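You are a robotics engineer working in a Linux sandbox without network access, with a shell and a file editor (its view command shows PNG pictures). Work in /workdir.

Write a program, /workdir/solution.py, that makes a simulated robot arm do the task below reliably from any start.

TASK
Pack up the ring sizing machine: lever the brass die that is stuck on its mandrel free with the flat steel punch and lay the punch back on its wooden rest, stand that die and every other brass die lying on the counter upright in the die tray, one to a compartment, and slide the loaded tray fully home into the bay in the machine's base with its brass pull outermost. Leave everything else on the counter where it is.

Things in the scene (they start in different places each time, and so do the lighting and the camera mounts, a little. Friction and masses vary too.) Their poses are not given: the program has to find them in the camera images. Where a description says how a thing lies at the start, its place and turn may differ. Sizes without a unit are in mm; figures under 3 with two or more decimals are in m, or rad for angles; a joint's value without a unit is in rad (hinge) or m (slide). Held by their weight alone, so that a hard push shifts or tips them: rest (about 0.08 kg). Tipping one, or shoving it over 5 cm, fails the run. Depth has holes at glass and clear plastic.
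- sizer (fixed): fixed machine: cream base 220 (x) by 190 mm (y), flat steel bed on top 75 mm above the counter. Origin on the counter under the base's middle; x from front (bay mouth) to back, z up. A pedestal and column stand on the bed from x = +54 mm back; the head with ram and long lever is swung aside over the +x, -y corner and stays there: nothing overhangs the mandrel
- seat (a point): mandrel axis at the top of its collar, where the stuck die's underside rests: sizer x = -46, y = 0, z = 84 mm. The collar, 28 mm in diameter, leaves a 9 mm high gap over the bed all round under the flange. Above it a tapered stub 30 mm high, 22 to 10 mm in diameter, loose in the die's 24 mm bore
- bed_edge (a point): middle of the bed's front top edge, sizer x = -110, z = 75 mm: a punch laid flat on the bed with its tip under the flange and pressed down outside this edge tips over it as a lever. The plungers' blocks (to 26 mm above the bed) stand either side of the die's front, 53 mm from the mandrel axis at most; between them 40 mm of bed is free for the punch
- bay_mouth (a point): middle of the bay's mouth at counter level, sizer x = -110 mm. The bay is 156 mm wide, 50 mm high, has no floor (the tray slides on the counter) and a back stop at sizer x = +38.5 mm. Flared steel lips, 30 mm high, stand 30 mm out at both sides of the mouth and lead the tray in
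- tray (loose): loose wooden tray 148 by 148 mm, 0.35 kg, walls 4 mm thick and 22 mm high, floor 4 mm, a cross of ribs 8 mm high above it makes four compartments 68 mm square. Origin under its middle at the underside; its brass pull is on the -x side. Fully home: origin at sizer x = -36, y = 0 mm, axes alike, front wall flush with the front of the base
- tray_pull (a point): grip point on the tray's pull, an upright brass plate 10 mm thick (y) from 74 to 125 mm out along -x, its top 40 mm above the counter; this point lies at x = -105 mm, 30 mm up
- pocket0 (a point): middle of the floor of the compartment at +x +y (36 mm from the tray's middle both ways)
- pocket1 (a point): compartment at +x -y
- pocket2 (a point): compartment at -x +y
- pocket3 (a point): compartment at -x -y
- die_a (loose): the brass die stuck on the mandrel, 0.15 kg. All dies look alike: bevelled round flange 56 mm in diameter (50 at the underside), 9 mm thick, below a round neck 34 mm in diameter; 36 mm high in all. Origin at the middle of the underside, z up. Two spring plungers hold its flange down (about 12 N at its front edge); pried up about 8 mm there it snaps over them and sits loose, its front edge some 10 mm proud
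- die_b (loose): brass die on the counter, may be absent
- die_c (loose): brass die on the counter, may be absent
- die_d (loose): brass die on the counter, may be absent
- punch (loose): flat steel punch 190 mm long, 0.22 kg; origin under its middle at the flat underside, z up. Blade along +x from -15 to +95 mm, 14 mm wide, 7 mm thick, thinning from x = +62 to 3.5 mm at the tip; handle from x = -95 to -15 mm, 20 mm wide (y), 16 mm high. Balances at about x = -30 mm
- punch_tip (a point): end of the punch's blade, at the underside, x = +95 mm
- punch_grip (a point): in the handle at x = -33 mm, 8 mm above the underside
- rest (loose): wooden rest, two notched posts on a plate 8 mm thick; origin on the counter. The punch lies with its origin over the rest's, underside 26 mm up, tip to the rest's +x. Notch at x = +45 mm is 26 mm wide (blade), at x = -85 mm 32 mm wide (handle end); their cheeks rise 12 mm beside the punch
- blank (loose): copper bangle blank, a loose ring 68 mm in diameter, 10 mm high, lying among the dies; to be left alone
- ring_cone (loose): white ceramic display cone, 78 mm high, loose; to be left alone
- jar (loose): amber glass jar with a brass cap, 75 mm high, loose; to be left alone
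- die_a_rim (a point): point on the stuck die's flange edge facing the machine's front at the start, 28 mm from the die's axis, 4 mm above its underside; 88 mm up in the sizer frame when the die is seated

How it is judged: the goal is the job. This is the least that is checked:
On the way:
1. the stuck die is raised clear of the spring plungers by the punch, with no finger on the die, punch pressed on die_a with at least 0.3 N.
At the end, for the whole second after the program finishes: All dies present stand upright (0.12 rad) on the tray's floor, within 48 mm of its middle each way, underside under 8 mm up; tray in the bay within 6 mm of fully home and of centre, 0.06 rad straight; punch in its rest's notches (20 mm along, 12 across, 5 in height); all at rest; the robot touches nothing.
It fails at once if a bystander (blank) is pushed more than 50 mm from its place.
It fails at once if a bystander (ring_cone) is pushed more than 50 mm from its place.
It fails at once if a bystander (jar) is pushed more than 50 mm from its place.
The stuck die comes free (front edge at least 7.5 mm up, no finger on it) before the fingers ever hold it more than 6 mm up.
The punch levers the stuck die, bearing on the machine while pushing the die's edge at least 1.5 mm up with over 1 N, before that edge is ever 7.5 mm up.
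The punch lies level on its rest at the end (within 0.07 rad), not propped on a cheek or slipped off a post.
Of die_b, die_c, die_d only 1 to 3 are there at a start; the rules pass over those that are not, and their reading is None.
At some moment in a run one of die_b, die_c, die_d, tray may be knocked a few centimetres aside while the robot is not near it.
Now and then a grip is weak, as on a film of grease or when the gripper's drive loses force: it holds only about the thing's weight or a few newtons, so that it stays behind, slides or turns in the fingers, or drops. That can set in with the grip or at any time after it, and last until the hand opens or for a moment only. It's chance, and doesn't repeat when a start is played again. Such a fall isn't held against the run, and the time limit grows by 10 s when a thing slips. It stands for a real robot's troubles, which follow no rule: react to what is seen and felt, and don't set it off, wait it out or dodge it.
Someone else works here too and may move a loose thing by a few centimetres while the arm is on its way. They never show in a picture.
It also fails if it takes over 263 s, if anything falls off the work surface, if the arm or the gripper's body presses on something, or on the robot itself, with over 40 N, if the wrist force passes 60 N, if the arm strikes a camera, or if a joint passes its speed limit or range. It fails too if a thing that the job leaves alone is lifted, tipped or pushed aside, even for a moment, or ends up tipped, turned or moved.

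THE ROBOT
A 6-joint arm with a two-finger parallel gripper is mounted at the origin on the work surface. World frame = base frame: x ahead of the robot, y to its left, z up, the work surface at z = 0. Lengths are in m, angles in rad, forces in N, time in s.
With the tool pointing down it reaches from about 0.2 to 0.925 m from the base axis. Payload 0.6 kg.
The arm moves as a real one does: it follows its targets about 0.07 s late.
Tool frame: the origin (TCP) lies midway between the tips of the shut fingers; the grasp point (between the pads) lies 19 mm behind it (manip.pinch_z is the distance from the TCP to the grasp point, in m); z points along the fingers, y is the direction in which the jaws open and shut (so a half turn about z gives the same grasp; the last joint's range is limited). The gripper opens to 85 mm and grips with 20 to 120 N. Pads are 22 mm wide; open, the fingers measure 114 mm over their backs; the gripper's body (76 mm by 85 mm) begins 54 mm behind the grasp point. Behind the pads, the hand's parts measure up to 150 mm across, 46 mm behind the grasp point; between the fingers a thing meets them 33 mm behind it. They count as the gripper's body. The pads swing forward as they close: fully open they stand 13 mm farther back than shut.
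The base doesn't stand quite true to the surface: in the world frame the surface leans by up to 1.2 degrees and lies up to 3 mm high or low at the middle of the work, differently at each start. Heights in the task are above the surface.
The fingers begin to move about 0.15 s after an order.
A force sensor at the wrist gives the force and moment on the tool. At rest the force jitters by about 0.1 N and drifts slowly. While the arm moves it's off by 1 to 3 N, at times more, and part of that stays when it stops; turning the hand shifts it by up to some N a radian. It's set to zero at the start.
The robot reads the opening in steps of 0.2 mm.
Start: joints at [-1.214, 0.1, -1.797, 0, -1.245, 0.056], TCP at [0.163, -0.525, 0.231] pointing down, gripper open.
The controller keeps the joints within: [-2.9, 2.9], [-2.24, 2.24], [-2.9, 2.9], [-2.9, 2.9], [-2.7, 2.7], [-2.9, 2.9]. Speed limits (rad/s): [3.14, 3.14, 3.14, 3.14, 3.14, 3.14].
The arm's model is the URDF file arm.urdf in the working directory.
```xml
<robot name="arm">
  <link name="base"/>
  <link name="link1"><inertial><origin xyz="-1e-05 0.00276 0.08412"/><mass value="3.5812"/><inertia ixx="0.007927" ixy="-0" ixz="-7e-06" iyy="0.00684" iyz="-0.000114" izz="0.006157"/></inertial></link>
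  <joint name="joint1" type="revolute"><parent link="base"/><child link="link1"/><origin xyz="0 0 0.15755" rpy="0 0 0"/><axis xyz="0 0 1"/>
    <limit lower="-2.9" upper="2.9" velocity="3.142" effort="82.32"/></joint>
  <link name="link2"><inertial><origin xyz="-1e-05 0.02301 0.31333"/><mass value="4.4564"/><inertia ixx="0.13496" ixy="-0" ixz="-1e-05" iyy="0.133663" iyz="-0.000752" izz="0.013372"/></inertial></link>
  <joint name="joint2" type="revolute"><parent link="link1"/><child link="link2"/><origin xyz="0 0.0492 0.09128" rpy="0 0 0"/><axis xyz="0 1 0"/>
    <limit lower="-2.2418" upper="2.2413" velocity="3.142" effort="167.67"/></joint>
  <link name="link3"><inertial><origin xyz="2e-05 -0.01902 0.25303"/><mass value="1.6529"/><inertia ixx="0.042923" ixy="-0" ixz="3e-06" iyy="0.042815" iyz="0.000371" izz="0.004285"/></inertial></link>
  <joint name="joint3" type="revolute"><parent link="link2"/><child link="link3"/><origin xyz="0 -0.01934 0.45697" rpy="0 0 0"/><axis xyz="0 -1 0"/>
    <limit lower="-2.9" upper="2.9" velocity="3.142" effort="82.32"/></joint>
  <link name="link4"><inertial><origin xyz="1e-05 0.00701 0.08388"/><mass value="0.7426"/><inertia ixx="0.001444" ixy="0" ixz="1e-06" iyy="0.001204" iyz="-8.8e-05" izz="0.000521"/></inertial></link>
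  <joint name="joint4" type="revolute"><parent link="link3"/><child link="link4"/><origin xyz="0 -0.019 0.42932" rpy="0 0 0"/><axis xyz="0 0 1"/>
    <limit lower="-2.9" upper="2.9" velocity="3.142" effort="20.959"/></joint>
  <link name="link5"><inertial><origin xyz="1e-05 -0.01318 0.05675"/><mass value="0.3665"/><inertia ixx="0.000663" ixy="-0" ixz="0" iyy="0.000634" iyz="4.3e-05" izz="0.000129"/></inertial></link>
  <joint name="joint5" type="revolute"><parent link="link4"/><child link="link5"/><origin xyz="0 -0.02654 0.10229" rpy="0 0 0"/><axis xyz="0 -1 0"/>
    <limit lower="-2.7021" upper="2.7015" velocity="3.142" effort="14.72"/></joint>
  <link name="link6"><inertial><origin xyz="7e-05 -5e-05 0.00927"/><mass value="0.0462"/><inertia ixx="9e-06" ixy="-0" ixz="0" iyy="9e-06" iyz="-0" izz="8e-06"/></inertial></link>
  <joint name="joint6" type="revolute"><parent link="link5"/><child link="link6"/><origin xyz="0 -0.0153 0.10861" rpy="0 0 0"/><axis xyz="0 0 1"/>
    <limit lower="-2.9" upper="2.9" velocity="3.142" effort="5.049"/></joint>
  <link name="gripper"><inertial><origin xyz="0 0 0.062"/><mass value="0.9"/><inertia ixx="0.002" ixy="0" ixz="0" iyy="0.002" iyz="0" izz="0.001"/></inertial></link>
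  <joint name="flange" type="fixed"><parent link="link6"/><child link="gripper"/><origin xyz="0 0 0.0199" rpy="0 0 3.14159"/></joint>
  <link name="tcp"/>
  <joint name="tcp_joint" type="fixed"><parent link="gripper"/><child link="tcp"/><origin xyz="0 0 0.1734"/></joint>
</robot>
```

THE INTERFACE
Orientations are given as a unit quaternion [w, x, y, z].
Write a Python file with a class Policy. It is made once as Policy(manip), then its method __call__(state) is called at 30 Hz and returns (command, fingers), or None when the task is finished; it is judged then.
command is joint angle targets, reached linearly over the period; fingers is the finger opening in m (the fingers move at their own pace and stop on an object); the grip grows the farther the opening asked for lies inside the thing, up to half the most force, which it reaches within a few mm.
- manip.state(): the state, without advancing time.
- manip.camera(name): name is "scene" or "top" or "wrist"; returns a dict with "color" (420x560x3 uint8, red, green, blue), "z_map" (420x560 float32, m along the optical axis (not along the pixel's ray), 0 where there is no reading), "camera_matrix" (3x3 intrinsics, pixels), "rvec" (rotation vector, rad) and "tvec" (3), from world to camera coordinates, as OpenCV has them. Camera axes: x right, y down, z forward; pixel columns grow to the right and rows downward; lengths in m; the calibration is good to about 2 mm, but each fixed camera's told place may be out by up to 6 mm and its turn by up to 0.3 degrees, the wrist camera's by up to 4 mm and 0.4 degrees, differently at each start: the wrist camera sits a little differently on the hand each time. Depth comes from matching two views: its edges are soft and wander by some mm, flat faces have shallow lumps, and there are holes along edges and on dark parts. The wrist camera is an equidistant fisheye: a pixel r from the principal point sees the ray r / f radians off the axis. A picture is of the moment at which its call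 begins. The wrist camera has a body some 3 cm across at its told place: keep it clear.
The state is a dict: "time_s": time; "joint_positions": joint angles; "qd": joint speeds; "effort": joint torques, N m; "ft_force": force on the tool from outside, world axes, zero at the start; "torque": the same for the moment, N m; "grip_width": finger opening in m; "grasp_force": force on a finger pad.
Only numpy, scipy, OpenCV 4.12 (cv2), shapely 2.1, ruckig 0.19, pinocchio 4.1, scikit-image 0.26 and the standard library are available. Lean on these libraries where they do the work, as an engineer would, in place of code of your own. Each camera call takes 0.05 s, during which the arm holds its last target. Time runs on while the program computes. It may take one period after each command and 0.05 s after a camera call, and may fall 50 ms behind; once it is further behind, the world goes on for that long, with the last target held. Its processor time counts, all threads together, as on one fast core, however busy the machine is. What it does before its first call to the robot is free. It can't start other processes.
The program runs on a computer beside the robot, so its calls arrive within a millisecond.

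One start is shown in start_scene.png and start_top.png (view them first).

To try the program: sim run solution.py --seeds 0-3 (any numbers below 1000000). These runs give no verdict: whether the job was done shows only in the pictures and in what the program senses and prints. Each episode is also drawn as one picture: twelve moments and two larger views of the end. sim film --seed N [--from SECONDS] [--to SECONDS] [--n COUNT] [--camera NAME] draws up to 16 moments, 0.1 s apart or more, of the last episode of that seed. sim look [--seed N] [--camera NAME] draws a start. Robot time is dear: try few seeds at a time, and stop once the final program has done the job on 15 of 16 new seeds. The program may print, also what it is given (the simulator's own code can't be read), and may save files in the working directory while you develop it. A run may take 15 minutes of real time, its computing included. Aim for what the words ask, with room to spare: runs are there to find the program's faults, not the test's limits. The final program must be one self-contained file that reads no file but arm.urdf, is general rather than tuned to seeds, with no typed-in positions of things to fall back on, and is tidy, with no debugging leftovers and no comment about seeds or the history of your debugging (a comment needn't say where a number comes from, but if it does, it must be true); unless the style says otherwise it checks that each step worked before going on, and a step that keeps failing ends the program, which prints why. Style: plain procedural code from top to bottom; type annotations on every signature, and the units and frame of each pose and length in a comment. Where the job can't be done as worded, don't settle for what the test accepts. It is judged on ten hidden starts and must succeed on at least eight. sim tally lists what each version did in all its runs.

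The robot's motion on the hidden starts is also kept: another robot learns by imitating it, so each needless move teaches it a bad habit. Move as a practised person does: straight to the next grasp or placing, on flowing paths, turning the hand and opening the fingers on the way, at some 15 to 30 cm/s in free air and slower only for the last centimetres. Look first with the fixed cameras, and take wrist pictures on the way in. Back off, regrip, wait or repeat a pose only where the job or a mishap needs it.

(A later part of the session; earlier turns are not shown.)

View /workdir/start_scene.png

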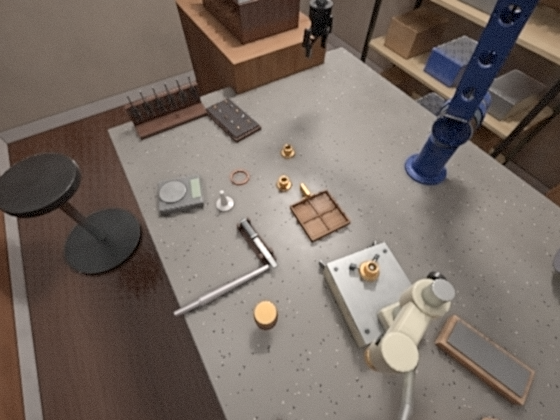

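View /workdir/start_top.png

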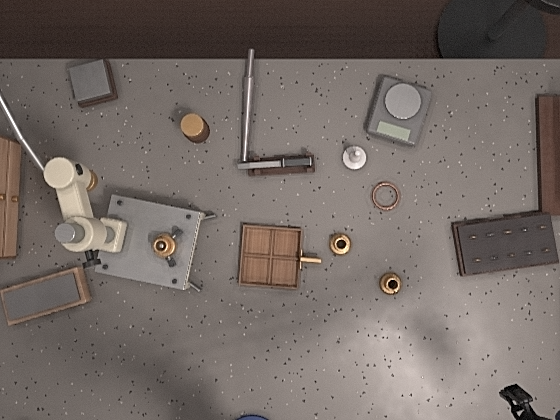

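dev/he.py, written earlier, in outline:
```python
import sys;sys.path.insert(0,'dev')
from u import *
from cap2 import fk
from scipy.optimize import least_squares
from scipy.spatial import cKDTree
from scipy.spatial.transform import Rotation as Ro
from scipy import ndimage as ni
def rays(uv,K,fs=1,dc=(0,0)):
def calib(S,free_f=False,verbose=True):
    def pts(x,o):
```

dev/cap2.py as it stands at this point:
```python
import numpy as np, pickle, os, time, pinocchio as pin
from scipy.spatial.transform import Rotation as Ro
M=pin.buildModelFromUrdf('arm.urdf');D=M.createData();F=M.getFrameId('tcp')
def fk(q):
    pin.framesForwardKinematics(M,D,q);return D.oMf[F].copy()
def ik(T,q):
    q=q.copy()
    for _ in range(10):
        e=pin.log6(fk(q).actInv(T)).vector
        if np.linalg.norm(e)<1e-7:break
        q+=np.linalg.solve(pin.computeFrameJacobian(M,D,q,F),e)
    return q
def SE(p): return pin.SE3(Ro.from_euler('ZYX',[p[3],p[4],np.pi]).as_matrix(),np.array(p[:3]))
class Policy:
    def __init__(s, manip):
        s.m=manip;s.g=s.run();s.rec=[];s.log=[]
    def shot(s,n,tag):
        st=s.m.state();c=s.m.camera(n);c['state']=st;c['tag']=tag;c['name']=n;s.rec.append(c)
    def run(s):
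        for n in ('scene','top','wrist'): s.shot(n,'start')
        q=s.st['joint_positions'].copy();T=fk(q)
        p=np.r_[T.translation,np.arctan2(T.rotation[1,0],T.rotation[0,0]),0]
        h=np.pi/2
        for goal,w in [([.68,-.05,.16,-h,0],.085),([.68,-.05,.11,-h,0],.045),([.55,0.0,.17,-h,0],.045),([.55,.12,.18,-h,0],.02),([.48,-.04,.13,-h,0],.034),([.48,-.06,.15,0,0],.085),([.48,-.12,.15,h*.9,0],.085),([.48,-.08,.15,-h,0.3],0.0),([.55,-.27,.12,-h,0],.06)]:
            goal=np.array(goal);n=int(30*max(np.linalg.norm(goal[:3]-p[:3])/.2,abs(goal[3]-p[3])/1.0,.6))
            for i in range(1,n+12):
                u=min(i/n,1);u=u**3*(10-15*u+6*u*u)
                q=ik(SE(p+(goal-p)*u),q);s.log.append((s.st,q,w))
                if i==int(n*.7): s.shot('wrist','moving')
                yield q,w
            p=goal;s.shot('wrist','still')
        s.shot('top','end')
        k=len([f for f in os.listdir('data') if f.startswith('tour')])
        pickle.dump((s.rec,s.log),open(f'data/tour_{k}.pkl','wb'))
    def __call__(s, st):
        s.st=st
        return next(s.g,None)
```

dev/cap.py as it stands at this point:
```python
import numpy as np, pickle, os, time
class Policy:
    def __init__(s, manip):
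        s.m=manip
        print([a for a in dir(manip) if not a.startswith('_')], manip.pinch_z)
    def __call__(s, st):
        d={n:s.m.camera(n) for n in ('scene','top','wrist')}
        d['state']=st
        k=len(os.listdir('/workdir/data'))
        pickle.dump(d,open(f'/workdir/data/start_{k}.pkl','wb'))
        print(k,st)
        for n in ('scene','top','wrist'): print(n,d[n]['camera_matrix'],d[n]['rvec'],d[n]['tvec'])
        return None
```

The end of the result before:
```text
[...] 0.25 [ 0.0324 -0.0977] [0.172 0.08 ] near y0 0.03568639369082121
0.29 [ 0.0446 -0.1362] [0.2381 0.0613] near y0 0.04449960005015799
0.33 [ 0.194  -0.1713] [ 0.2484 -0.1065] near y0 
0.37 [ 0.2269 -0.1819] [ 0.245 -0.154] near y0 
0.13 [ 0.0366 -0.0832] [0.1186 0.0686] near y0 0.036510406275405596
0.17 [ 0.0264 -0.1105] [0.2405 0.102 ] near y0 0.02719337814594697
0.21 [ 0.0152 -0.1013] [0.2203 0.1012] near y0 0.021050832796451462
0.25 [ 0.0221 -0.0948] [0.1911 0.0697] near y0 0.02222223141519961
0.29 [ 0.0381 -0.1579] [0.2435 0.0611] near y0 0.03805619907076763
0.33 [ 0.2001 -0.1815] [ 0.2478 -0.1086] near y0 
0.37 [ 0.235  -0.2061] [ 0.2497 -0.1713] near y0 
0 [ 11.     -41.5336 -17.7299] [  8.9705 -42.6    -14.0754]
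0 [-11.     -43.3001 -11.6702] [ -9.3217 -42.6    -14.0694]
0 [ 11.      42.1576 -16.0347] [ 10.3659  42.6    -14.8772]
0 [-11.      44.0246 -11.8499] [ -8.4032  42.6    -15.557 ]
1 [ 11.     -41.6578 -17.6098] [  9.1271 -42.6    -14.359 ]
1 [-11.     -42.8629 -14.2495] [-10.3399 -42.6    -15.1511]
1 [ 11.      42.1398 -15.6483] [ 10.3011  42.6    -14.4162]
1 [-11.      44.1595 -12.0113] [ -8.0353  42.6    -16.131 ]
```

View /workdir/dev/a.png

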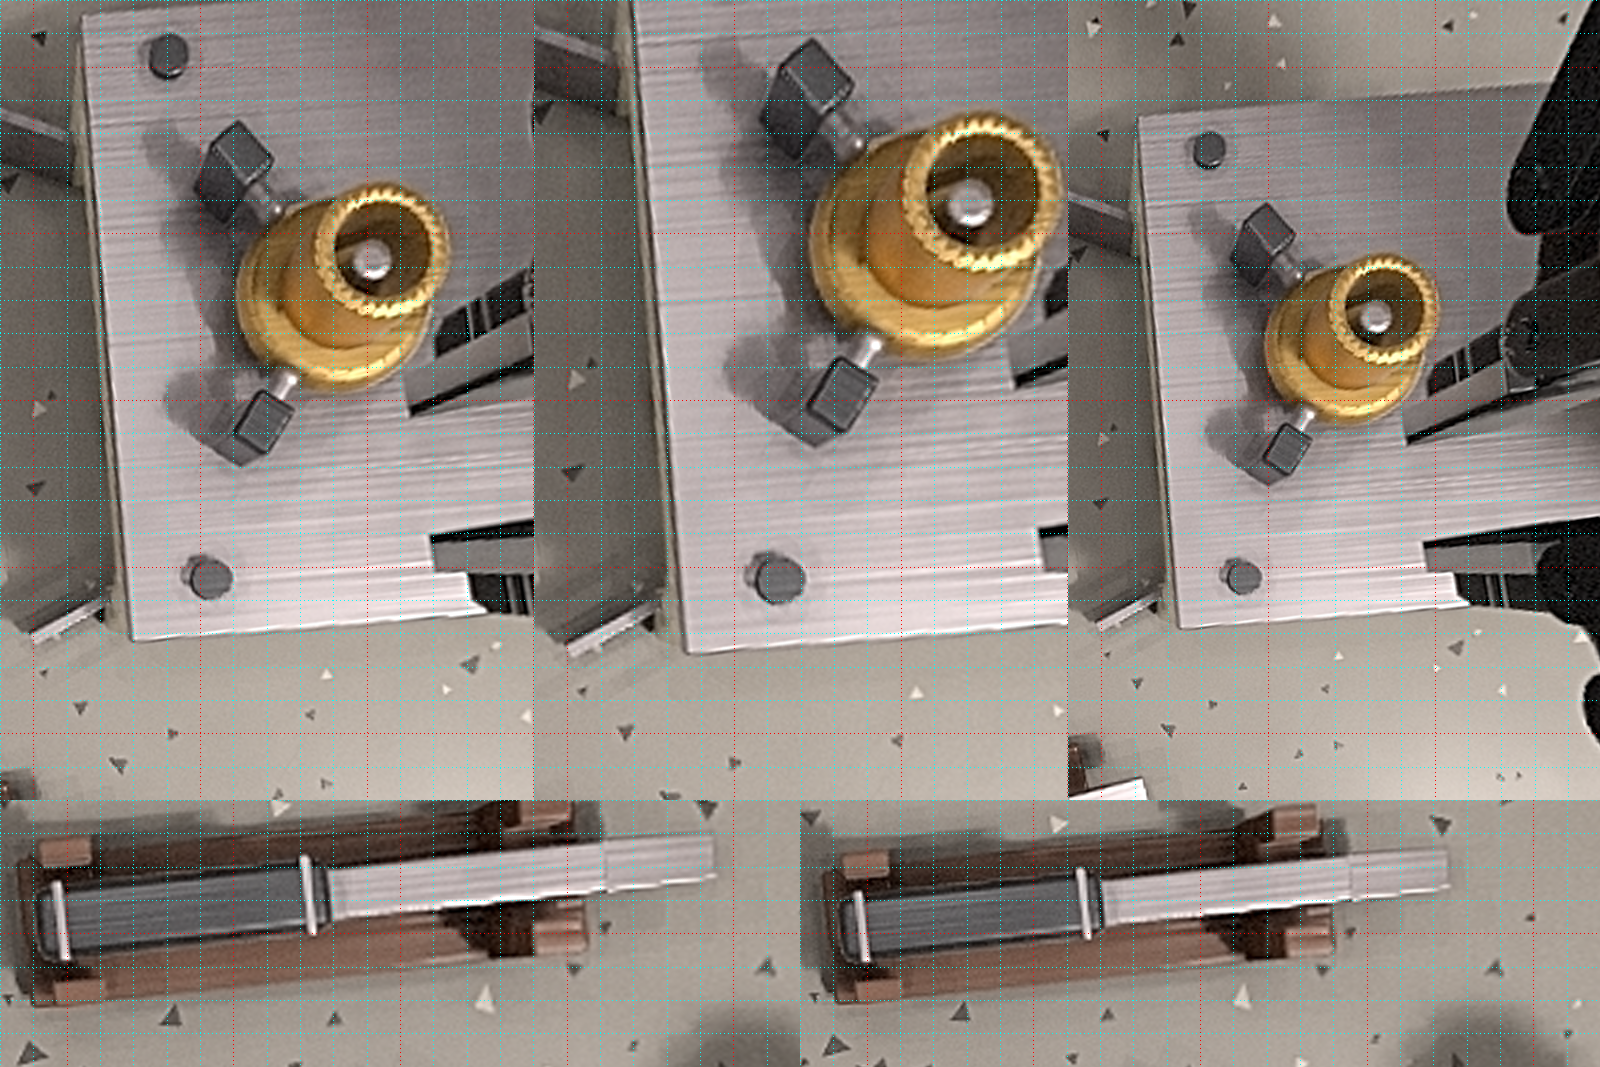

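```bash
cd /workdir; mkdir -p src; cat > src/a_head.py <<'E'
"""Pack up the ring sizing machine.

The stuck die is levered free with the punch, the punch goes back on its rest, all dies go
into the tray and the tray is slid into the machine's bay.

Units are m, rad, s and N unless a comment says otherwise. Frames:
  base     the robot's base, in which cameras and forces are reported.
  counter  the base frame tilted and lifted so that the counter is its plane z = 0. Every pose
           and point is in this frame unless a comment names another.
  hand     origin at the TCP, z up along the fingers toward the wrist, y along the jaws' travel,
           x away from the wrist camera.
  a thing's own frame is the one of the task description.

Steps that move the arm are generators: each value they yield is one period's command.
"""
from collections.abc import Callable, Generator, Sequence
from dataclasses import dataclass, field
from functools import partial
from typing import Any

import cv2
import numpy as np
import pinocchio as pin
import ruckig
from scipy import ndimage
from scipy.optimize import least_squares
from scipy.spatial import cKDTree
from skimage.registration import phase_cross_correlation

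Array = np.ndarray
Pose = pin.SE3
Command = tuple[Array, float]  # joint targets (rad) and finger opening (m)
type Step[Result] = Generator[Command, None, Result]

# ---------------------------------------------------------------------------------------------
# Shapes, as boxes [x0, x1, y0, y1, z0, z1] in the thing's own frame, written in mm, kept in m

MM = 1e-3
PUNCH = MM * np.array([[-95, -15, -10, 10, 0, 16], [-15, 62, -7, 7, 0, 7], [62, 95, -7, 7, 0, 5]])
REST = MM * np.array([
    [-99, 59, -22, 22, 0, 8], [-92, -78, -22, 22, 0, 26], [38, 52, -19, 19, 0, 26],
    [-92, -78, 16, 22, 0, 38], [-92, -78, -22, -16, 0, 38],
    [38, 52, 13, 19, 0, 38], [38, 52, -19, -13, 0, 38]])
TRAY = MM * np.array([
    [-74, 74, -74, 74, 0, 4], [-74, 74, 70, 74, 0, 22], [-74, 74, -74, -70, 0, 22],
    [70, 74, -74, 74, 0, 22], [-74, -70, -74, 74, 0, 22],
    [-2, 2, -74, 74, 0, 12], [-74, 74, -2, 2, 0, 12], [-125, -74, -5, 5, 4, 40]])
SIZER = MM * np.array([[-110, 110, -95, 95, 0, 75]])
LOADED_REST = np.vstack([REST, PUNCH + MM * np.array([0, 0, 0, 0, 26, 26])])

# Points and lengths in each thing's own frame, m
SEAT = np.array([-0.046, 0.0, 0.084])  # sizer: underside of the seated die
BED_EDGE = np.array([-0.110, 0.0, 0.075])  # sizer: the lever's fulcrum
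COLLAR_X = -0.060  # sizer: front of the collar under the die
TRAY_HOME_X = -0.036  # sizer: the tray's origin when it is home
PUNCH_TIP = np.array([0.095, 0.0, 0.0])
PUNCH_GRIP_X = -0.033
PUNCH_ON_REST = np.array([0.0, 0.0, 0.026])  # rest: the punch's origin
POCKETS = MM * np.array([[36, 36, 4], [36, -36, 4], [-36, 36, 4], [-36, -36, 4]])  # tray
DIE_HEIGHT, FLANGE_RADIUS, NECK_RADIUS, BORE_RADIUS = 0.036, 0.028, 0.017, 0.012
HANDLE_WIDTH, PULL_WIDTH = 0.020, 0.010

UP = np.array([0.0, 0.0, 1.0])


class JobFailed(Exception):
    """A step cannot be done; the message says why."""


# ---------------------------------------------------------------------------------------------
# Geometry

def pose_of(coords: Sequence[float]) -> Pose:
    """Pose from [x, y, z (m), roll, pitch, yaw (rad)]."""
    coords = np.asarray(coords, float)
    return Pose(pin.rpy.rpyToMatrix(coords[3:]), coords[:3].copy())


def coords_of(pose: Pose) -> Array:
    """[x, y, z (m), roll, pitch, yaw (rad)] of a pose."""
    return np.r_[pose.translation, pin.rpy.matrixToRpy(pose.rotation)]


def at(point: Sequence[float], pitch: float = 0.0, yaw: float = 0.0) -> Pose:
    """Pose at a point (m), turned by yaw about z and then by pitch about the new y (rad)."""
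    return pose_of([*point, 0.0, pitch, yaw])


def yaw_of(pose: Pose) -> float:
    """Heading of a pose's x axis, rad."""
    return float(np.arctan2(pose.rotation[1, 0], pose.rotation[0, 0]))


def tilt_of(pose: Pose) -> float:
    """Angle between a pose's z axis and the vertical, rad."""
    return float(np.arccos(np.clip(pose.rotation[2, 2], -1.0, 1.0)))


def wrap(angle: float) -> float:
    """The same angle within +-pi, rad."""
    return (angle + np.pi) % (2 * np.pi) - np.pi


def into(pose: Pose, points: Array) -> Array:
    """Points (m) expressed in the frame of a pose."""
    return (points - pose.translation) @ pose.rotation


def out_of(pose: Pose, points: Array) -> Array:
    """Points (m) given in the frame of a pose, expressed in its parent frame."""
    return points @ pose.rotation.T + pose.translation


def box_distance(boxes: Array, points: Array) -> Array:
    """Signed distance (m) of points from a set of boxes in the same frame."""
    x, y, z = (np.maximum(boxes[:, 2 * i, None] - points[:, i],
                          points[:, i] - boxes[:, 2 * i + 1, None]) for i in range(3))
    outside = np.sqrt(np.maximum(x, 0) ** 2 + np.maximum(y, 0) ** 2 + np.maximum(z, 0) ** 2)
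    return (outside + np.minimum(np.maximum(np.maximum(x, y), z), 0)).min(axis=0)


def die_distance(points: Array) -> Array:
    """Signed distance (m) of points in a die's frame from the die."""
    section = np.array([[BORE_RADIUS, FLANGE_RADIUS, -1, 1, 0, 0.009],
                        [BORE_RADIUS, NECK_RADIUS, -1, 1, 0, DIE_HEIGHT]])
    radius = np.hypot(points[:, 0], points[:, 1])
    return box_distance(section, np.c_[radius, np.zeros(len(points)), points[:, 2]])


def hand_boxes(opening: float) -> Array:
    """Boxes (m, hand frame) round the fingers, their links, the body and the camera."""
    pad = opening / 2
    return np.array([
        [-0.012, 0.012, pad, pad + 0.015, 0.0, 0.045], [-0.012, 0.012, -pad - 0.015, -pad, 0.0, 0.045],
        [-0.02, 0.02, pad, pad + 0.035, 0.035, 0.06], [-0.02, 0.02, -pad - 0.035, -pad, 0.035, 0.06],
        [-0.02, 0.02, -0.075, 0.075, 0.055, 0.12], [-0.04, 0.04, -0.045, 0.045, 0.073, 0.25],
        [-0.1, -0.04, -0.025, 0.02, 0.125, 0.17]])


E
cat > src/b_see.py <<'E'
# ---------------------------------------------------------------------------------------------
# Seeing

WORK_CENTRE = np.array([0.55, 0.0, 0.0])  # middle of the region that is searched, m
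WORK_REACH = 0.5  # half the side of that region, m
PLANAR, TILTING, FREE = (0, 1, 5), (0, 1, 2, 3, 4), (0, 1, 2, 3, 4, 5)  # indices into coords
BETWEEN_PADS = (0, 2, 4)


@dataclass
class View:
    """The pixels of one picture that have depth and do not show the hand."""
    points: Array  # N x 3, m, counter frame, z measured from the counter as this picture has it
    grey: Array  # N, brightness
    brass: Array  # N, bool
    wood: Array  # N, bool
    hand: Pose  # where the hand was


def camera_pose(picture: dict[str, Array]) -> Pose:
    """The told pose of a picture's camera, base frame."""
    rotation = cv2.Rodrigues(np.asarray(picture["rvec"], float))[0]
    return Pose(rotation, np.asarray(picture["tvec"], float)).inverse()


def pixel_rays(picture: dict[str, Array], fisheye: bool) -> Array:
    """Every pixel's ray in the camera frame, scaled to unit depth."""
    matrix = picture["camera_matrix"]
    rows, columns = np.indices(picture["z_map"].shape)
    x, y = (columns - matrix[0, 2]) / matrix[0, 0], (rows - matrix[1, 2]) / matrix[1, 1]
    angle = np.hypot(x, y) + 1e-9
    stretch = np.tan(angle) / angle if fisheye else 1.0
    return np.dstack([x * stretch, y * stretch, np.ones_like(x)]).astype(np.float32)


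def fisheye_pixels(matrix: Array, points: Array) -> Array:
    """Pixels (column, row) at which the wrist camera sees points (m, camera frame)."""
    return cv2.fisheye.projectPoints(points[None], np.zeros(3), np.zeros(3), matrix, np.zeros(4))[0][0]


def counter_plane(points: Array) -> Array:
    """[a, b, c] of the plane z = a x + b y + c (m) on which most points near z = 0 lie."""
    design = np.c_[points[:, :2], np.ones(len(points))]
    plane = np.zeros(3)
    for band in (0.03, 0.015, 0.008, 0.005, 0.003):
        near = np.abs(design @ plane - points[:, 2]) < band
        if near.sum() < 30:
            raise JobFailed("a camera does not see the counter")
        plane = np.linalg.lstsq(design[near], points[near, 2], rcond=None)[0]
    return plane


def sparse_points(picture: dict[str, Array], rays: Array, camera: Pose) -> Array:
    """A thinned point cloud (m) of a picture, in the parent frame of the camera's pose."""
    depth = picture["z_map"][::8, ::8]
    return out_of(camera, rays[::8, ::8][depth > 0] * depth[depth > 0, None])


def counter_pose(top_points: Array, wrist_points: Array) -> Pose:
    """The counter frame in the base frame, from two cameras' points (m, base frame).

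    The slope is the mean of both. The height is that of the wrist camera, which is nearer."""
    wrist_plane = counter_plane(wrist_points)
    slope = (counter_plane(top_points)[:2] + wrist_plane[:2]) / 2
    middle = np.median(wrist_points[:, :2], axis=0)
    height = (wrist_plane[:2] - slope) @ middle + wrist_plane[2]
    return pose_of([0.0, 0.0, height, slope[1], -slope[0], 0.0])


def wrist_mount(picture: dict[str, Array], told: Pose, opening: float) -> Pose:
    """The wrist camera's pose in the hand frame, corrected by where it sees the open pads."""
    matrix = picture["camera_matrix"]
    grey = cv2.GaussianBlur(cv2.cvtColor(picture["color"], cv2.COLOR_RGB2GRAY), (0, 0), 0.8)
    slope_v, slope_u = np.gradient(np.log(grey + 60.0))
    reach = 18  # pixels
    shift_v, shift_u = np.mgrid[-reach:reach + 1, -reach:reach + 1]
    anchors, seen = [], []
    for side in (-1, 1):
        face = side * opening / 2
        # Outline of a pad, m, hand frame: across its tip, along its tip, up its far edge
        edges = np.array([
            [[PAD_NEAR, face + side * 0.006, PAD_TIP], [PAD_NEAR, face + side * 0.001, PAD_TIP]],
            [[-0.008, face, PAD_TIP], [0.008, face, PAD_TIP]],
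            [[PAD_FAR, face, PAD_TIP + 0.005], [PAD_FAR, face, PAD_TIP + 0.025]]])
        score = np.zeros(shift_u.shape)
        for start, end in edges:
            pixels = fisheye_pixels(matrix, into(told, np.linspace(start, end, 12)))
            along = (pixels[-1] - pixels[0]) / np.linalg.norm(pixels[-1] - pixels[0])
            outward = side * np.array([-along[1], along[0]])
            where = [shift_v + pixels[:, 1, None, None], shift_u + pixels[:, 0, None, None]]
            brightening = slope_u * outward[0] + slope_v * outward[1]
            score += ndimage.map_coordinates(brightening, where, order=1).mean(axis=0)
        fine = cv2.resize(score, None, fx=9, fy=9, interpolation=cv2.INTER_CUBIC)
        shift = (np.array(cv2.minMaxLoc(fine)[3]) - 4) / 9 - reach
        anchors.append(edges[1, 0])
        seen.append(fisheye_pixels(matrix, into(told, edges[1, :1]))[0] + shift)

    def moved(change: Array) -> Pose:
        return told * at(change[:3], yaw=change[3])

    def misfit(change: Array) -> Array:
        error = fisheye_pixels(matrix, into(moved(change), np.array(anchors))) - seen
        return np.r_[error.ravel() / 0.3, change / [0.003, 0.003, 0.003, 0.005]]

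    change = least_squares(misfit, np.zeros(4), x_scale=MM).x
    if np.abs(change[:3]).max() > 0.008:
        print("the pads were not found in the wrist picture; using the told camera mount")
        return told
    return moved(change)


PAD_NEAR, PAD_FAR, PAD_TIP = -0.0100, 0.0100, 0.0146


def make_view(picture: dict[str, Array], rays: Array, camera: Pose, hand: Pose, opening: float,
              stride: int) -> View:
    """Turn every stride-th pixel of a picture into a point on or above the counter.

    Depth is rescaled, and heights are levelled, to put the counter in the picture at z = 0."""
    sparse = sparse_points(picture, rays, camera)
    plane = counter_plane(sparse)
    level = plane @ np.r_[np.median(sparse[:, :2], axis=0), 1.0]
    scale = camera.translation[2] / (camera.translation[2] - level)
    depth = picture["z_map"][::stride, ::stride].ravel()
    colour = np.ascontiguousarray(picture["color"][::stride, ::stride])
    hue, saturation, value = cv2.cvtColor(colour, cv2.COLOR_RGB2HSV).reshape(-1, 3).T
    raw = out_of(camera, rays[::stride, ::stride].reshape(-1, 3) * depth[:, None])
    points = camera.translation + (raw - camera.translation) * scale
    points[:, 2] = (raw[:, 2] - raw[:, :2] @ plane[:2] - plane[2]) * scale
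    keep = (depth > 0) & (points[:, 2] > -0.02)
    from_hand = into(hand, points)
    beside = np.flatnonzero(keep & (from_hand[:, 2] > -0.006) & (np.abs(from_hand[:, 0]) < 0.05))
    keep[beside] = box_distance(hand_boxes(opening + 0.008), from_hand[beside]) > 0.005
    brass = (hue >= 16) & (hue <= 34) & (saturation > 95) & (value > 40)
    wood = (hue < 16) & (saturation > 70) & (value > 20)
    return View(points[keep], value[keep].astype(float), brass[keep], wood[keep], hand)


def grid_mean(points: Array, values: Array, centre: Array, half: int, cell: float) -> tuple[Array, Array]:
    """Mean value in each cell (m) of a grid [x, y] of 2 half + 1 cells a side round a centre (m),
    and which cells hold any point."""
    size = 2 * half + 1
    i, j = (np.rint((points[:, k] - centre[k]) / cell).astype(int) + half for k in (0, 1))
    inside = (i >= 0) & (i < size) & (j >= 0) & (j < size)
    index = (i * size + j)[inside]
    count = np.bincount(index, minlength=size * size).reshape(size, size)
    total = np.bincount(index, values[inside], size * size).reshape(size, size)
    return (total / np.maximum(count, 1)).astype(np.float32), count > 0


def match_plan(points: Array, values: Array, boxes: Array, centre: Array, reach: float,
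               yaws: Array, cell: float) -> tuple[Pose, float]:
    """Slide and turn the plan of a shape over a map of the points' values (heights, m).

    Returns the best pose within reach (m) of the centre (m), and the share of the shape's
    height profile that it explains. Cells (m) without points count neither way."""
    margin = 0.016  # of free counter round the shape, m
    half = int((np.hypot(np.abs(boxes[:, :2]).max(), np.abs(boxes[:, 2:4]).max()) + margin) / cell)
    x, y = np.mgrid[-half:half + 1, -half:half + 1] * cell
    plan = np.max([top * np.clip(np.minimum(x - x0, x1 - x) / cell + 0.5, 0, 1)
                   * np.clip(np.minimum(y - y0, y1 - y) / cell + 0.5, 0, 1)
                   for x0, x1, y0, y1, _, top in boxes], axis=0)
    support = ndimage.binary_dilation(plan > 0, iterations=round(margin / cell))
    template = np.dstack([support, plan, plan ** 2]).astype(np.float32)
    steps = round(reach / cell)
    mean, known = grid_mean(points, values, centre, half + steps, cell)
    gain_map = np.dstack([-mean ** 2, 2 * mean, -0.5 * known]).astype(np.float32)
    best_gain, best_pose = -np.inf, Pose.Identity()
    for yaw in yaws:
        turn = cv2.getRotationMatrix2D((half, half), np.degrees(yaw), 1.0)
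        gain = cv2.matchTemplate(gain_map, cv2.warpAffine(template, turn, plan.shape), cv2.TM_CCORR)
        _, peak, _, (j, i) = cv2.minMaxLoc(gain)
        if peak > best_gain:
            best_gain = peak
            best_pose = at([centre[0] + (i - steps) * cell, centre[1] + (j - steps) * cell, 0.0], yaw=yaw)
    return best_pose, best_gain / (0.5 * float((plan ** 2).sum()))


def fit_pose(points: Array, distance: Callable[[Array], Array], guess: Pose, free: Sequence[int],
             slack: float = 0.008) -> tuple[Pose, float]:
    """Move a shape along the free coords of its own frame onto the points within slack (m) of it.

    Returns its pose and the share of those points that end up on its surface."""
    local = into(guess, points)
    local = local[np.abs(local).max(axis=1) < 0.15]
    local = local[::max(1, len(local) // 4000)]
    local = local[distance(local) < slack]
    local = local[::max(1, len(local) // 700)]
    if len(local) < 40:
        return guess, 0.0
    scale = np.array([MM, MM, MM, 0.02, 0.02, 0.02])[list(free)]

    def moved(change: Array) -> Pose:
        coords = np.zeros(6)
        coords[list(free)] = change * scale
        return pose_of(coords)

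    def misfit(change: Array) -> Array:
        return np.r_[distance(into(moved(change), local)) / MM, 0.1 * change]

    result = least_squares(misfit, np.full(len(free), 0.5), loss="cauchy", f_scale=1.5, max_nfev=15,
                           xtol=1e-2, ftol=1e-3)
    return guess * moved(result.x), float(np.mean(np.abs(result.fun[:len(local)]) < 2.5))


E
cat > dev/t1.py <<'E'
import sys;sys.path.insert(0,'dev')
from he import *
import warnings;warnings.simplefilter('ignore')
import time
exec(open('src/a_head.py').read()+open('src/b_see.py').read())
FLIP=Pose(np.diag([-1.,1,-1]),np.zeros(3))
X={}
for k in (0,1):
    rec,log=pickle.load(open(f'data/tour_{k}.pkl','rb'));S=[c for c in rec if c['tag']=='still'];x,_=calib(S,verbose=False);X[k]=x
    c=rec[2];H=fk(c['state']['joint_positions'])*FLIP;told=H.inverse()*camera_pose(c)
    true=Pose(told.rotation@Ro.from_rotvec(x[3:6]).as_matrix(),told.translation+x[:3]*[-1,1,-1])
    for nm,g in (('told',told),('true',true)):
        t=time.time();m=wrist_mount(c,g,c['state']['grip_width']);t=time.time()-t
        print(k,nm,(m.translation-true.translation)*1e3,np.degrees(pin.log3(true.rotation.T@m.rotation)),'at tcp',(m*true.inverse()).translation*1e3,'100 below',(out_of(m*true.inverse(),np.array([-.03,0,-.1]))-[-.03,0,-.1])*1e3,t)
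pickle.dump(X,open('data/X.pkl','wb'))
E
python dev/t1.py
```

```text
0 told [-0.6735  1.0879  0.1099] [-0.0938 -0.2794  0.5712] at tcp [-0.3906 -0.0036  0.2307] 100 below [-0.2281  0.1713  0.1822] 0.030691862106323242
0 true [-0.3819  0.2282  0.1126] [-0.     -0.      0.4963] at tcp [-0.3435 -0.0484  0.1236] 100 below [-0.3459  0.4668  0.1257] 0.026754140853881836
1 told [0.0305 0.2648 0.0236] [0.0622 0.0257 0.5377] at tcp [-0.0793  0.0131 -0.0495] 100 below [-0.1857  0.6112 -0.0158] 0.030906200408935547
1 true [-0.1084  0.1184 -0.2408] [0.     0.     0.4711] at tcp [-0.0675 -0.1648 -0.2274] 100 below [-0.0656  0.3261 -0.2268] 0.03126668930053711
```

```bash
cd /workdir; cat > src/c_find.py <<'E'
def find_dies(view: View, centre: Array, reach: float, tray: Pose | None) -> list[Pose]:
    """Poses of the dies, in any attitude, that a wrist picture shows within reach (m) of a point."""
    points = view.points[view.brass]
    points = points[np.linalg.norm(points[:, :2] - centre[:2], axis=1) < reach + FLANGE_RADIUS]
    if tray is not None:
        points = points[box_distance(TRAY_BRASS, into(tray, points)) > 0.004]
    dies = []
    for _ in range(6):
        cell, half = 0.003, round(reach / 0.003) + 10
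        covered = grid_mean(points, points[:, 2], centre, half, cell)[1]
        _, cover, _, (j, i) = cv2.minMaxLoc(ndimage.gaussian_filter(covered.astype(np.float32), 6))
        if cover < 0.22:
            break
        peak = centre[:2] + (np.array([i, j]) - half) * cell
        near = np.linalg.norm(points[:, :2] - peak, axis=1) < 0.038
        die, share = fit_die(points[near])
        if share > DIE_FIT:
            dies.append(die)
            near = (np.linalg.norm(points[:, :2] - peak, axis=1) < 0.02) | (die_distance(into(die, points)) < 0.008)
        points = points[~near]
    return [die for die in dies if np.linalg.norm(die.translation[:2] - centre[:2]) < reach]


DIE_FIT = 0.7  # share of a blob's points that must lie on a die's surface
TRAY_BRASS = MM * np.array([[-127, -74, -6, 6, 0, 42], [-78, -72, -26, 26, 0, 24]])


def fit_die(points: Array) -> tuple[Pose, float]:
    """The pose of a die that best explains a blob of brass points (m), and the share explained."""
    top = np.percentile(points[:, 2], 97)
    rim = points[points[:, 2] > top - 0.008, :2]
    middle = (rim.min(axis=0) + rim.max(axis=0)) / 2
    best = fit_pose(points, die_distance, at([*middle, top - DIE_HEIGHT]), TILTING, 0.03)
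    if best[1] > 0.85:
        return best
    centroid = points.mean(axis=0)
    lying = [at([*centroid[:2], top - 0.026], TOPPLED, yaw) * at([0, 0, -0.014])
             for yaw in np.arange(12) * np.pi / 6]
    guesses = [*lying, at([*middle, top], np.pi)]
    sample = points[::max(1, len(points) // 200)]
    guesses.sort(key=lambda guess: np.abs(die_distance(into(guess, sample))).mean())
    fits = [fit_pose(points, die_distance, guess, TILTING, 0.03) for guess in guesses[:2]]
    return max(best, *fits, key=lambda fit: fit[1])


TOPPLED = 1.92  # tilt of a die lying on its side, rad


def find_tray(view: View, centre: Array, yaws: Array) -> tuple[Pose, float]:
    """The tray's rough pose near a point (m), by its colours, and how much of it matched."""
    low = view.points[:, 2] < 0.046
    plan = TRAY[[0, -1]].copy()
    plan[:, 5] = 1.0
    return match_plan(view.points[low], (view.wood | view.brass)[low], plan, centre, 0.064, yaws, 0.004)


def refine_tray(view: View, guess: Pose) -> Pose | None:
    """The tray's pose in a wrist picture, if it lies within some centimetres of a guess."""
    rough, matched = find_tray(view, guess.translation, yaw_of(guess) + np.linspace(-0.42, 0.42, 13))
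    local = into(rough, view.points)
    parts = (view.wood & (local[:, 2] > 0.009)) | (view.brass & (local[:, 0] < -0.078))
    tray, share = fit_pose(view.points[parts], partial(box_distance, TRAY), rough, PLANAR)
    DBG('tray', matched, share)
    return tray if matched > 0.2 and share > 0.6 else None


def refine_rest(view: View, guess: Pose, loaded: bool) -> Pose | None:
    """The rest's pose in a wrist picture, if it lies within some centimetres of a guess."""
    low = view.points[view.points[:, 2] < 0.05]
    rough, matched = match_plan(low, low[:, 2], LOADED_REST if loaded else REST, guess.translation,
                                0.051, yaw_of(guess) + np.linspace(-0.35, 0.35, 11), 0.003)
    wood = view.points[view.wood & (view.points[:, 2] > 0.003)]
    rest, share = fit_pose(wood, partial(box_distance, REST), rough, PLANAR)
    DBG('rest', matched, share)
    return rest if matched > 0.15 and share > 0.6 else None


def refine_sizer(view: View, guess: Pose) -> Pose | None:
    """The sizer's pose in a wrist picture, from the outline of its bed."""
    local = into(guess, view.points)
    near = (local[:, 0] > -0.125) & (local[:, 0] < 0.04) & (np.abs(local[:, 1]) < 0.11)
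    rim = (local[:, 0] < -0.1) | (np.abs(local[:, 1]) > 0.085)
    points = view.points[near & rim & (local[:, 2] > 0.052) & (local[:, 2] < 0.073)]
    sizer, share = fit_pose(points, partial(box_distance, SIZER + MM * np.array([0, 0, 0, 0, 0, 50])), guess, PLANAR)
    DBG('sizer', len(points), share)
    return sizer if share > 0.6 else None


def blobs(view: View, chosen: Array, cell: float) -> list[Array]:
    """The plan areas covered by the chosen points of a top view, each as its cells' centres (m)."""
    half = round(WORK_REACH / cell)
    share, known = grid_mean(view.points, chosen, WORK_CENTRE, half, cell)
    covered = ndimage.binary_fill_holes(ndimage.binary_closing(share > 0.4))
    labels, _ = ndimage.label(ndimage.binary_opening(covered, iterations=2))
    return [WORK_CENTRE[:2] + (np.array(cells).T - half) * cell
            for cells in ndimage.value_indices(labels, ignore_value=0).values()]


def spot_dies(view: View) -> list[Array]:
    """Where a top view shows dies: the middle (m) of each one's underside."""
    found = []
    for blob in blobs(view, view.brass, 0.003):
        centre = blob.mean(axis=0)
        distance = np.linalg.norm(view.points[:, :2] - centre, axis=1)
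        neck = view.points[distance < NECK_RADIUS + 0.003, 2]
        round_enough = np.linalg.norm(blob - centre, axis=1).max() < 0.04
        if round_enough and len(blob) * 0.003 ** 2 > 0.0012 and len(neck):
            top = np.percentile(neck, 90)
            if 0.015 < top < 0.06:
                found.append(np.r_[centre, 0.0])
            elif 0.1 < top < 0.135:
                found.append(np.r_[centre, SEAT[2]])
    return found


def spot_sizer(view: View, seat: Array) -> Pose:
    """The sizer's pose in a top view, given the middle (m) of the die on its mandrel."""
    near = view.points[np.linalg.norm(view.points[:, :2] - seat[:2], axis=1) < 0.2]
    near = near[near[:, 2] < 0.09]
    front = MM * np.array([[-64, 100, -95, 95, 0, 75]])  # the bed up to the pedestal, from the seat

    def misfit(yaw: float) -> float:
        local = into(at([*seat[:2], 0.0], yaw=yaw), near * [1, 1, 0])
        height = 0.075 * np.clip(0.5 - box_distance(front - [0, 0, 0, 0, 1, 0] + [0, 1, 0, 0, 0, 0], local) / 0.008, 0, 1)
        return float(np.mean(np.minimum(np.abs(height - near[:, 2]), 0.04)[local[:, 0] < 0.13]))

    rough = min(np.linspace(-np.pi, np.pi, 36, endpoint=False), key=misfit)
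    yaw = min(rough + np.linspace(-0.1, 0.1, 21), key=misfit)
    return at([*seat[:2], 0.0], yaw=yaw) * at([-SEAT[0], 0.0, 0.0])


def spot_tray(view: View) -> Pose:
    """The tray's pose in a top view."""
    yaws = np.linspace(-np.pi, np.pi, 60, endpoint=False)
    wooden = [blob for blob in blobs(view, view.wood & (view.points[:, 2] < 0.03), 0.004)
              if 0.012 < len(blob) * 0.004 ** 2 < 0.045]
    tray, matched = max((find_tray(view, blob.mean(axis=0), yaws) for blob in wooden),
                        key=lambda match: match[1], default=(None, 0.0))
    DBG('spot tray', matched, len(wooden))
    if matched < 0.5:
        raise JobFailed("the tray is not to be seen")
    return tray


def spot_rest(view: View) -> Pose:
    """The pose of the rest, with the punch on it, in a top view."""
    points = view.points
    best, _ = match_plan(points, points[:, 2], LOADED_REST, WORK_CENTRE, 0.35,
                         np.linspace(-np.pi, np.pi, 36, endpoint=False), 0.005)
    yaws = yaw_of(best) + np.r_[np.linspace(-0.15, 0.15, 7), np.pi + np.linspace(-0.15, 0.15, 7)]
    rest, matched = match_plan(points, points[:, 2], LOADED_REST, best.translation, 0.03, yaws, 0.003)
    DBG('spot rest', matched)
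    if matched < 0.3:
        raise JobFailed("the punch and its rest are not to be seen")
    return rest


def view_offset(top: View, wrist: View) -> Array:
    """The shift (m) that lays the counter's speckles in a top view onto those in a wrist view."""
    cell, patterns = 0.003, []
    for view in (wrist, top):
        bare = (np.abs(view.points[:, 2]) < 0.007) & ~view.wood & ~view.brass
        grey, known = grid_mean(view.points[bare], view.grey[bare], wrist.hand.translation, 70, cell)
        local_mean = ndimage.gaussian_filter(grey, 2) / (ndimage.gaussian_filter(known * 1.0, 2) + 1e-6)
        patterns.append(np.clip(grey - local_mean, -30, 30) * known)
    shift = phase_cross_correlation(*patterns, upsample_factor=10, normalization=None)[0] * cell
    if np.linalg.norm(shift) > 0.025:
        raise JobFailed("the top and wrist cameras' pictures do not agree")
    return np.r_[shift, 0.0]


E
cat > dev/t2.py <<'E'
import sys;sys.path.insert(0,'dev')
from he import *
import time
def DBG(*a): print('     ',*[round(x,3) if isinstance(x,float) else x for x in a])
exec(open('src/a_head.py').read()+open('src/b_see.py').read()+open('src/c_find.py').read())
FLIP=Pose(np.diag([-1.,1,-1]),np.zeros(3))
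def T(f,*a):
    t=time.process_time();r=f(*a);t=time.process_time()-t
    s=lambda p:(coords_of(p)*[1e3,1e3,1e3,57.3,57.3,57.3]).round(1) if isinstance(p,Pose) else p
    print('  ',f.__name__,f'{t*1e3:.0f}ms',[s(p) for p in r] if isinstance(r,list) else s(r) if not isinstance(r,View) else '');return r
cv2.setNumThreads(1)
for k in range(4):
    if k<2:
        d=pickle.load(open(f'data/start_{k}.pkl','rb'));top,w=d['top'],d['wrist'];w['state']=d['state'];S=[]
    else:
        rec,log=pickle.load(open(f'data/tour_{k-2}.pkl','rb'));top,w=rec[1:3];S=[c for c in rec if c['tag']=='still']
    print('case',k)
    H=fk(w['state']['joint_positions'])*FLIP;m=wrist_mount(w,H.inverse()*camera_pose(w),w['state']['grip_width'])
    rt,rw=pixel_rays(top,False),pixel_rays(w,True)
    C=T(counter_pose,sparse_points(top,rt,camera_pose(top)),sparse_points(w,rw,H*m))
    V=T(make_view,top,rt,C.inverse()*camera_pose(top),C.inverse()*H,.085,1)
    D=T(spot_dies,V);sz=T(spot_sizer,V,max(D,key=lambda p:p[2]));tr=T(spot_tray,V);rs=T(spot_rest,V)
    for i,c in enumerate(S):
        H=C.inverse()*fk(c['state']['joint_positions'])*FLIP;print(' pic',i)
        W=T(make_view,c,rw,H*m,H,c['state']['grip_width'],2)
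        T(view_offset,V,W)
        if i<5:T(refine_rest,W,rs,True)
        if i>1:T(refine_tray,W,tr)
        if i in(2,3,5):T(refine_sizer,W,sz)
        if i in(3,5):T(find_dies,W,max(D,key=lambda p:p[2]),.05,None)
        if i==8:T(find_dies,W,H.translation,.15,tr)
E
OMP_NUM_THREADS=1 python dev/t2.py
```

```text
case 0
   counter_pose 4ms [0.  0.  7.5 0.8 0.  0. ]
   make_view 46ms 
   spot_dies 71ms [array([ 0.4155, -0.3712,  0.    ]), array([0.5627, 0.1497, 0.084 ]), array([ 0.5785, -0.2558,  0.    ]), array([ 0.6017, -0.3407,  0.    ])]
   spot_sizer 71ms [572.9 194.5   0.    0.   -0.   77.1]
      spot tray 0.827 1
   spot_tray 185ms [479.9 -41.5   0.    0.   -0.   84. ]
      spot rest 0.64
   spot_rest 246ms [690.   18.    0.    0.   -0.   87.1]
case 1
   counter_pose 3ms [ 0.   0.  14.3  0.2  1.1  0. ]
   make_view 51ms 
   spot_dies 19ms []
Traceback (most recent call last):
  File "/workdir/dev/t2.py", line 22, in <module>
    D=T(spot_dies,V);sz=T(spot_sizer,V,max(D,key=lambda p:p[2]));tr=T(spot_tray,V);rs=T(spot_rest,V)
                                       ~~~^^^^^^^^^^^^^^^^^^^^^
ValueError: max() iterable argument is empty
```

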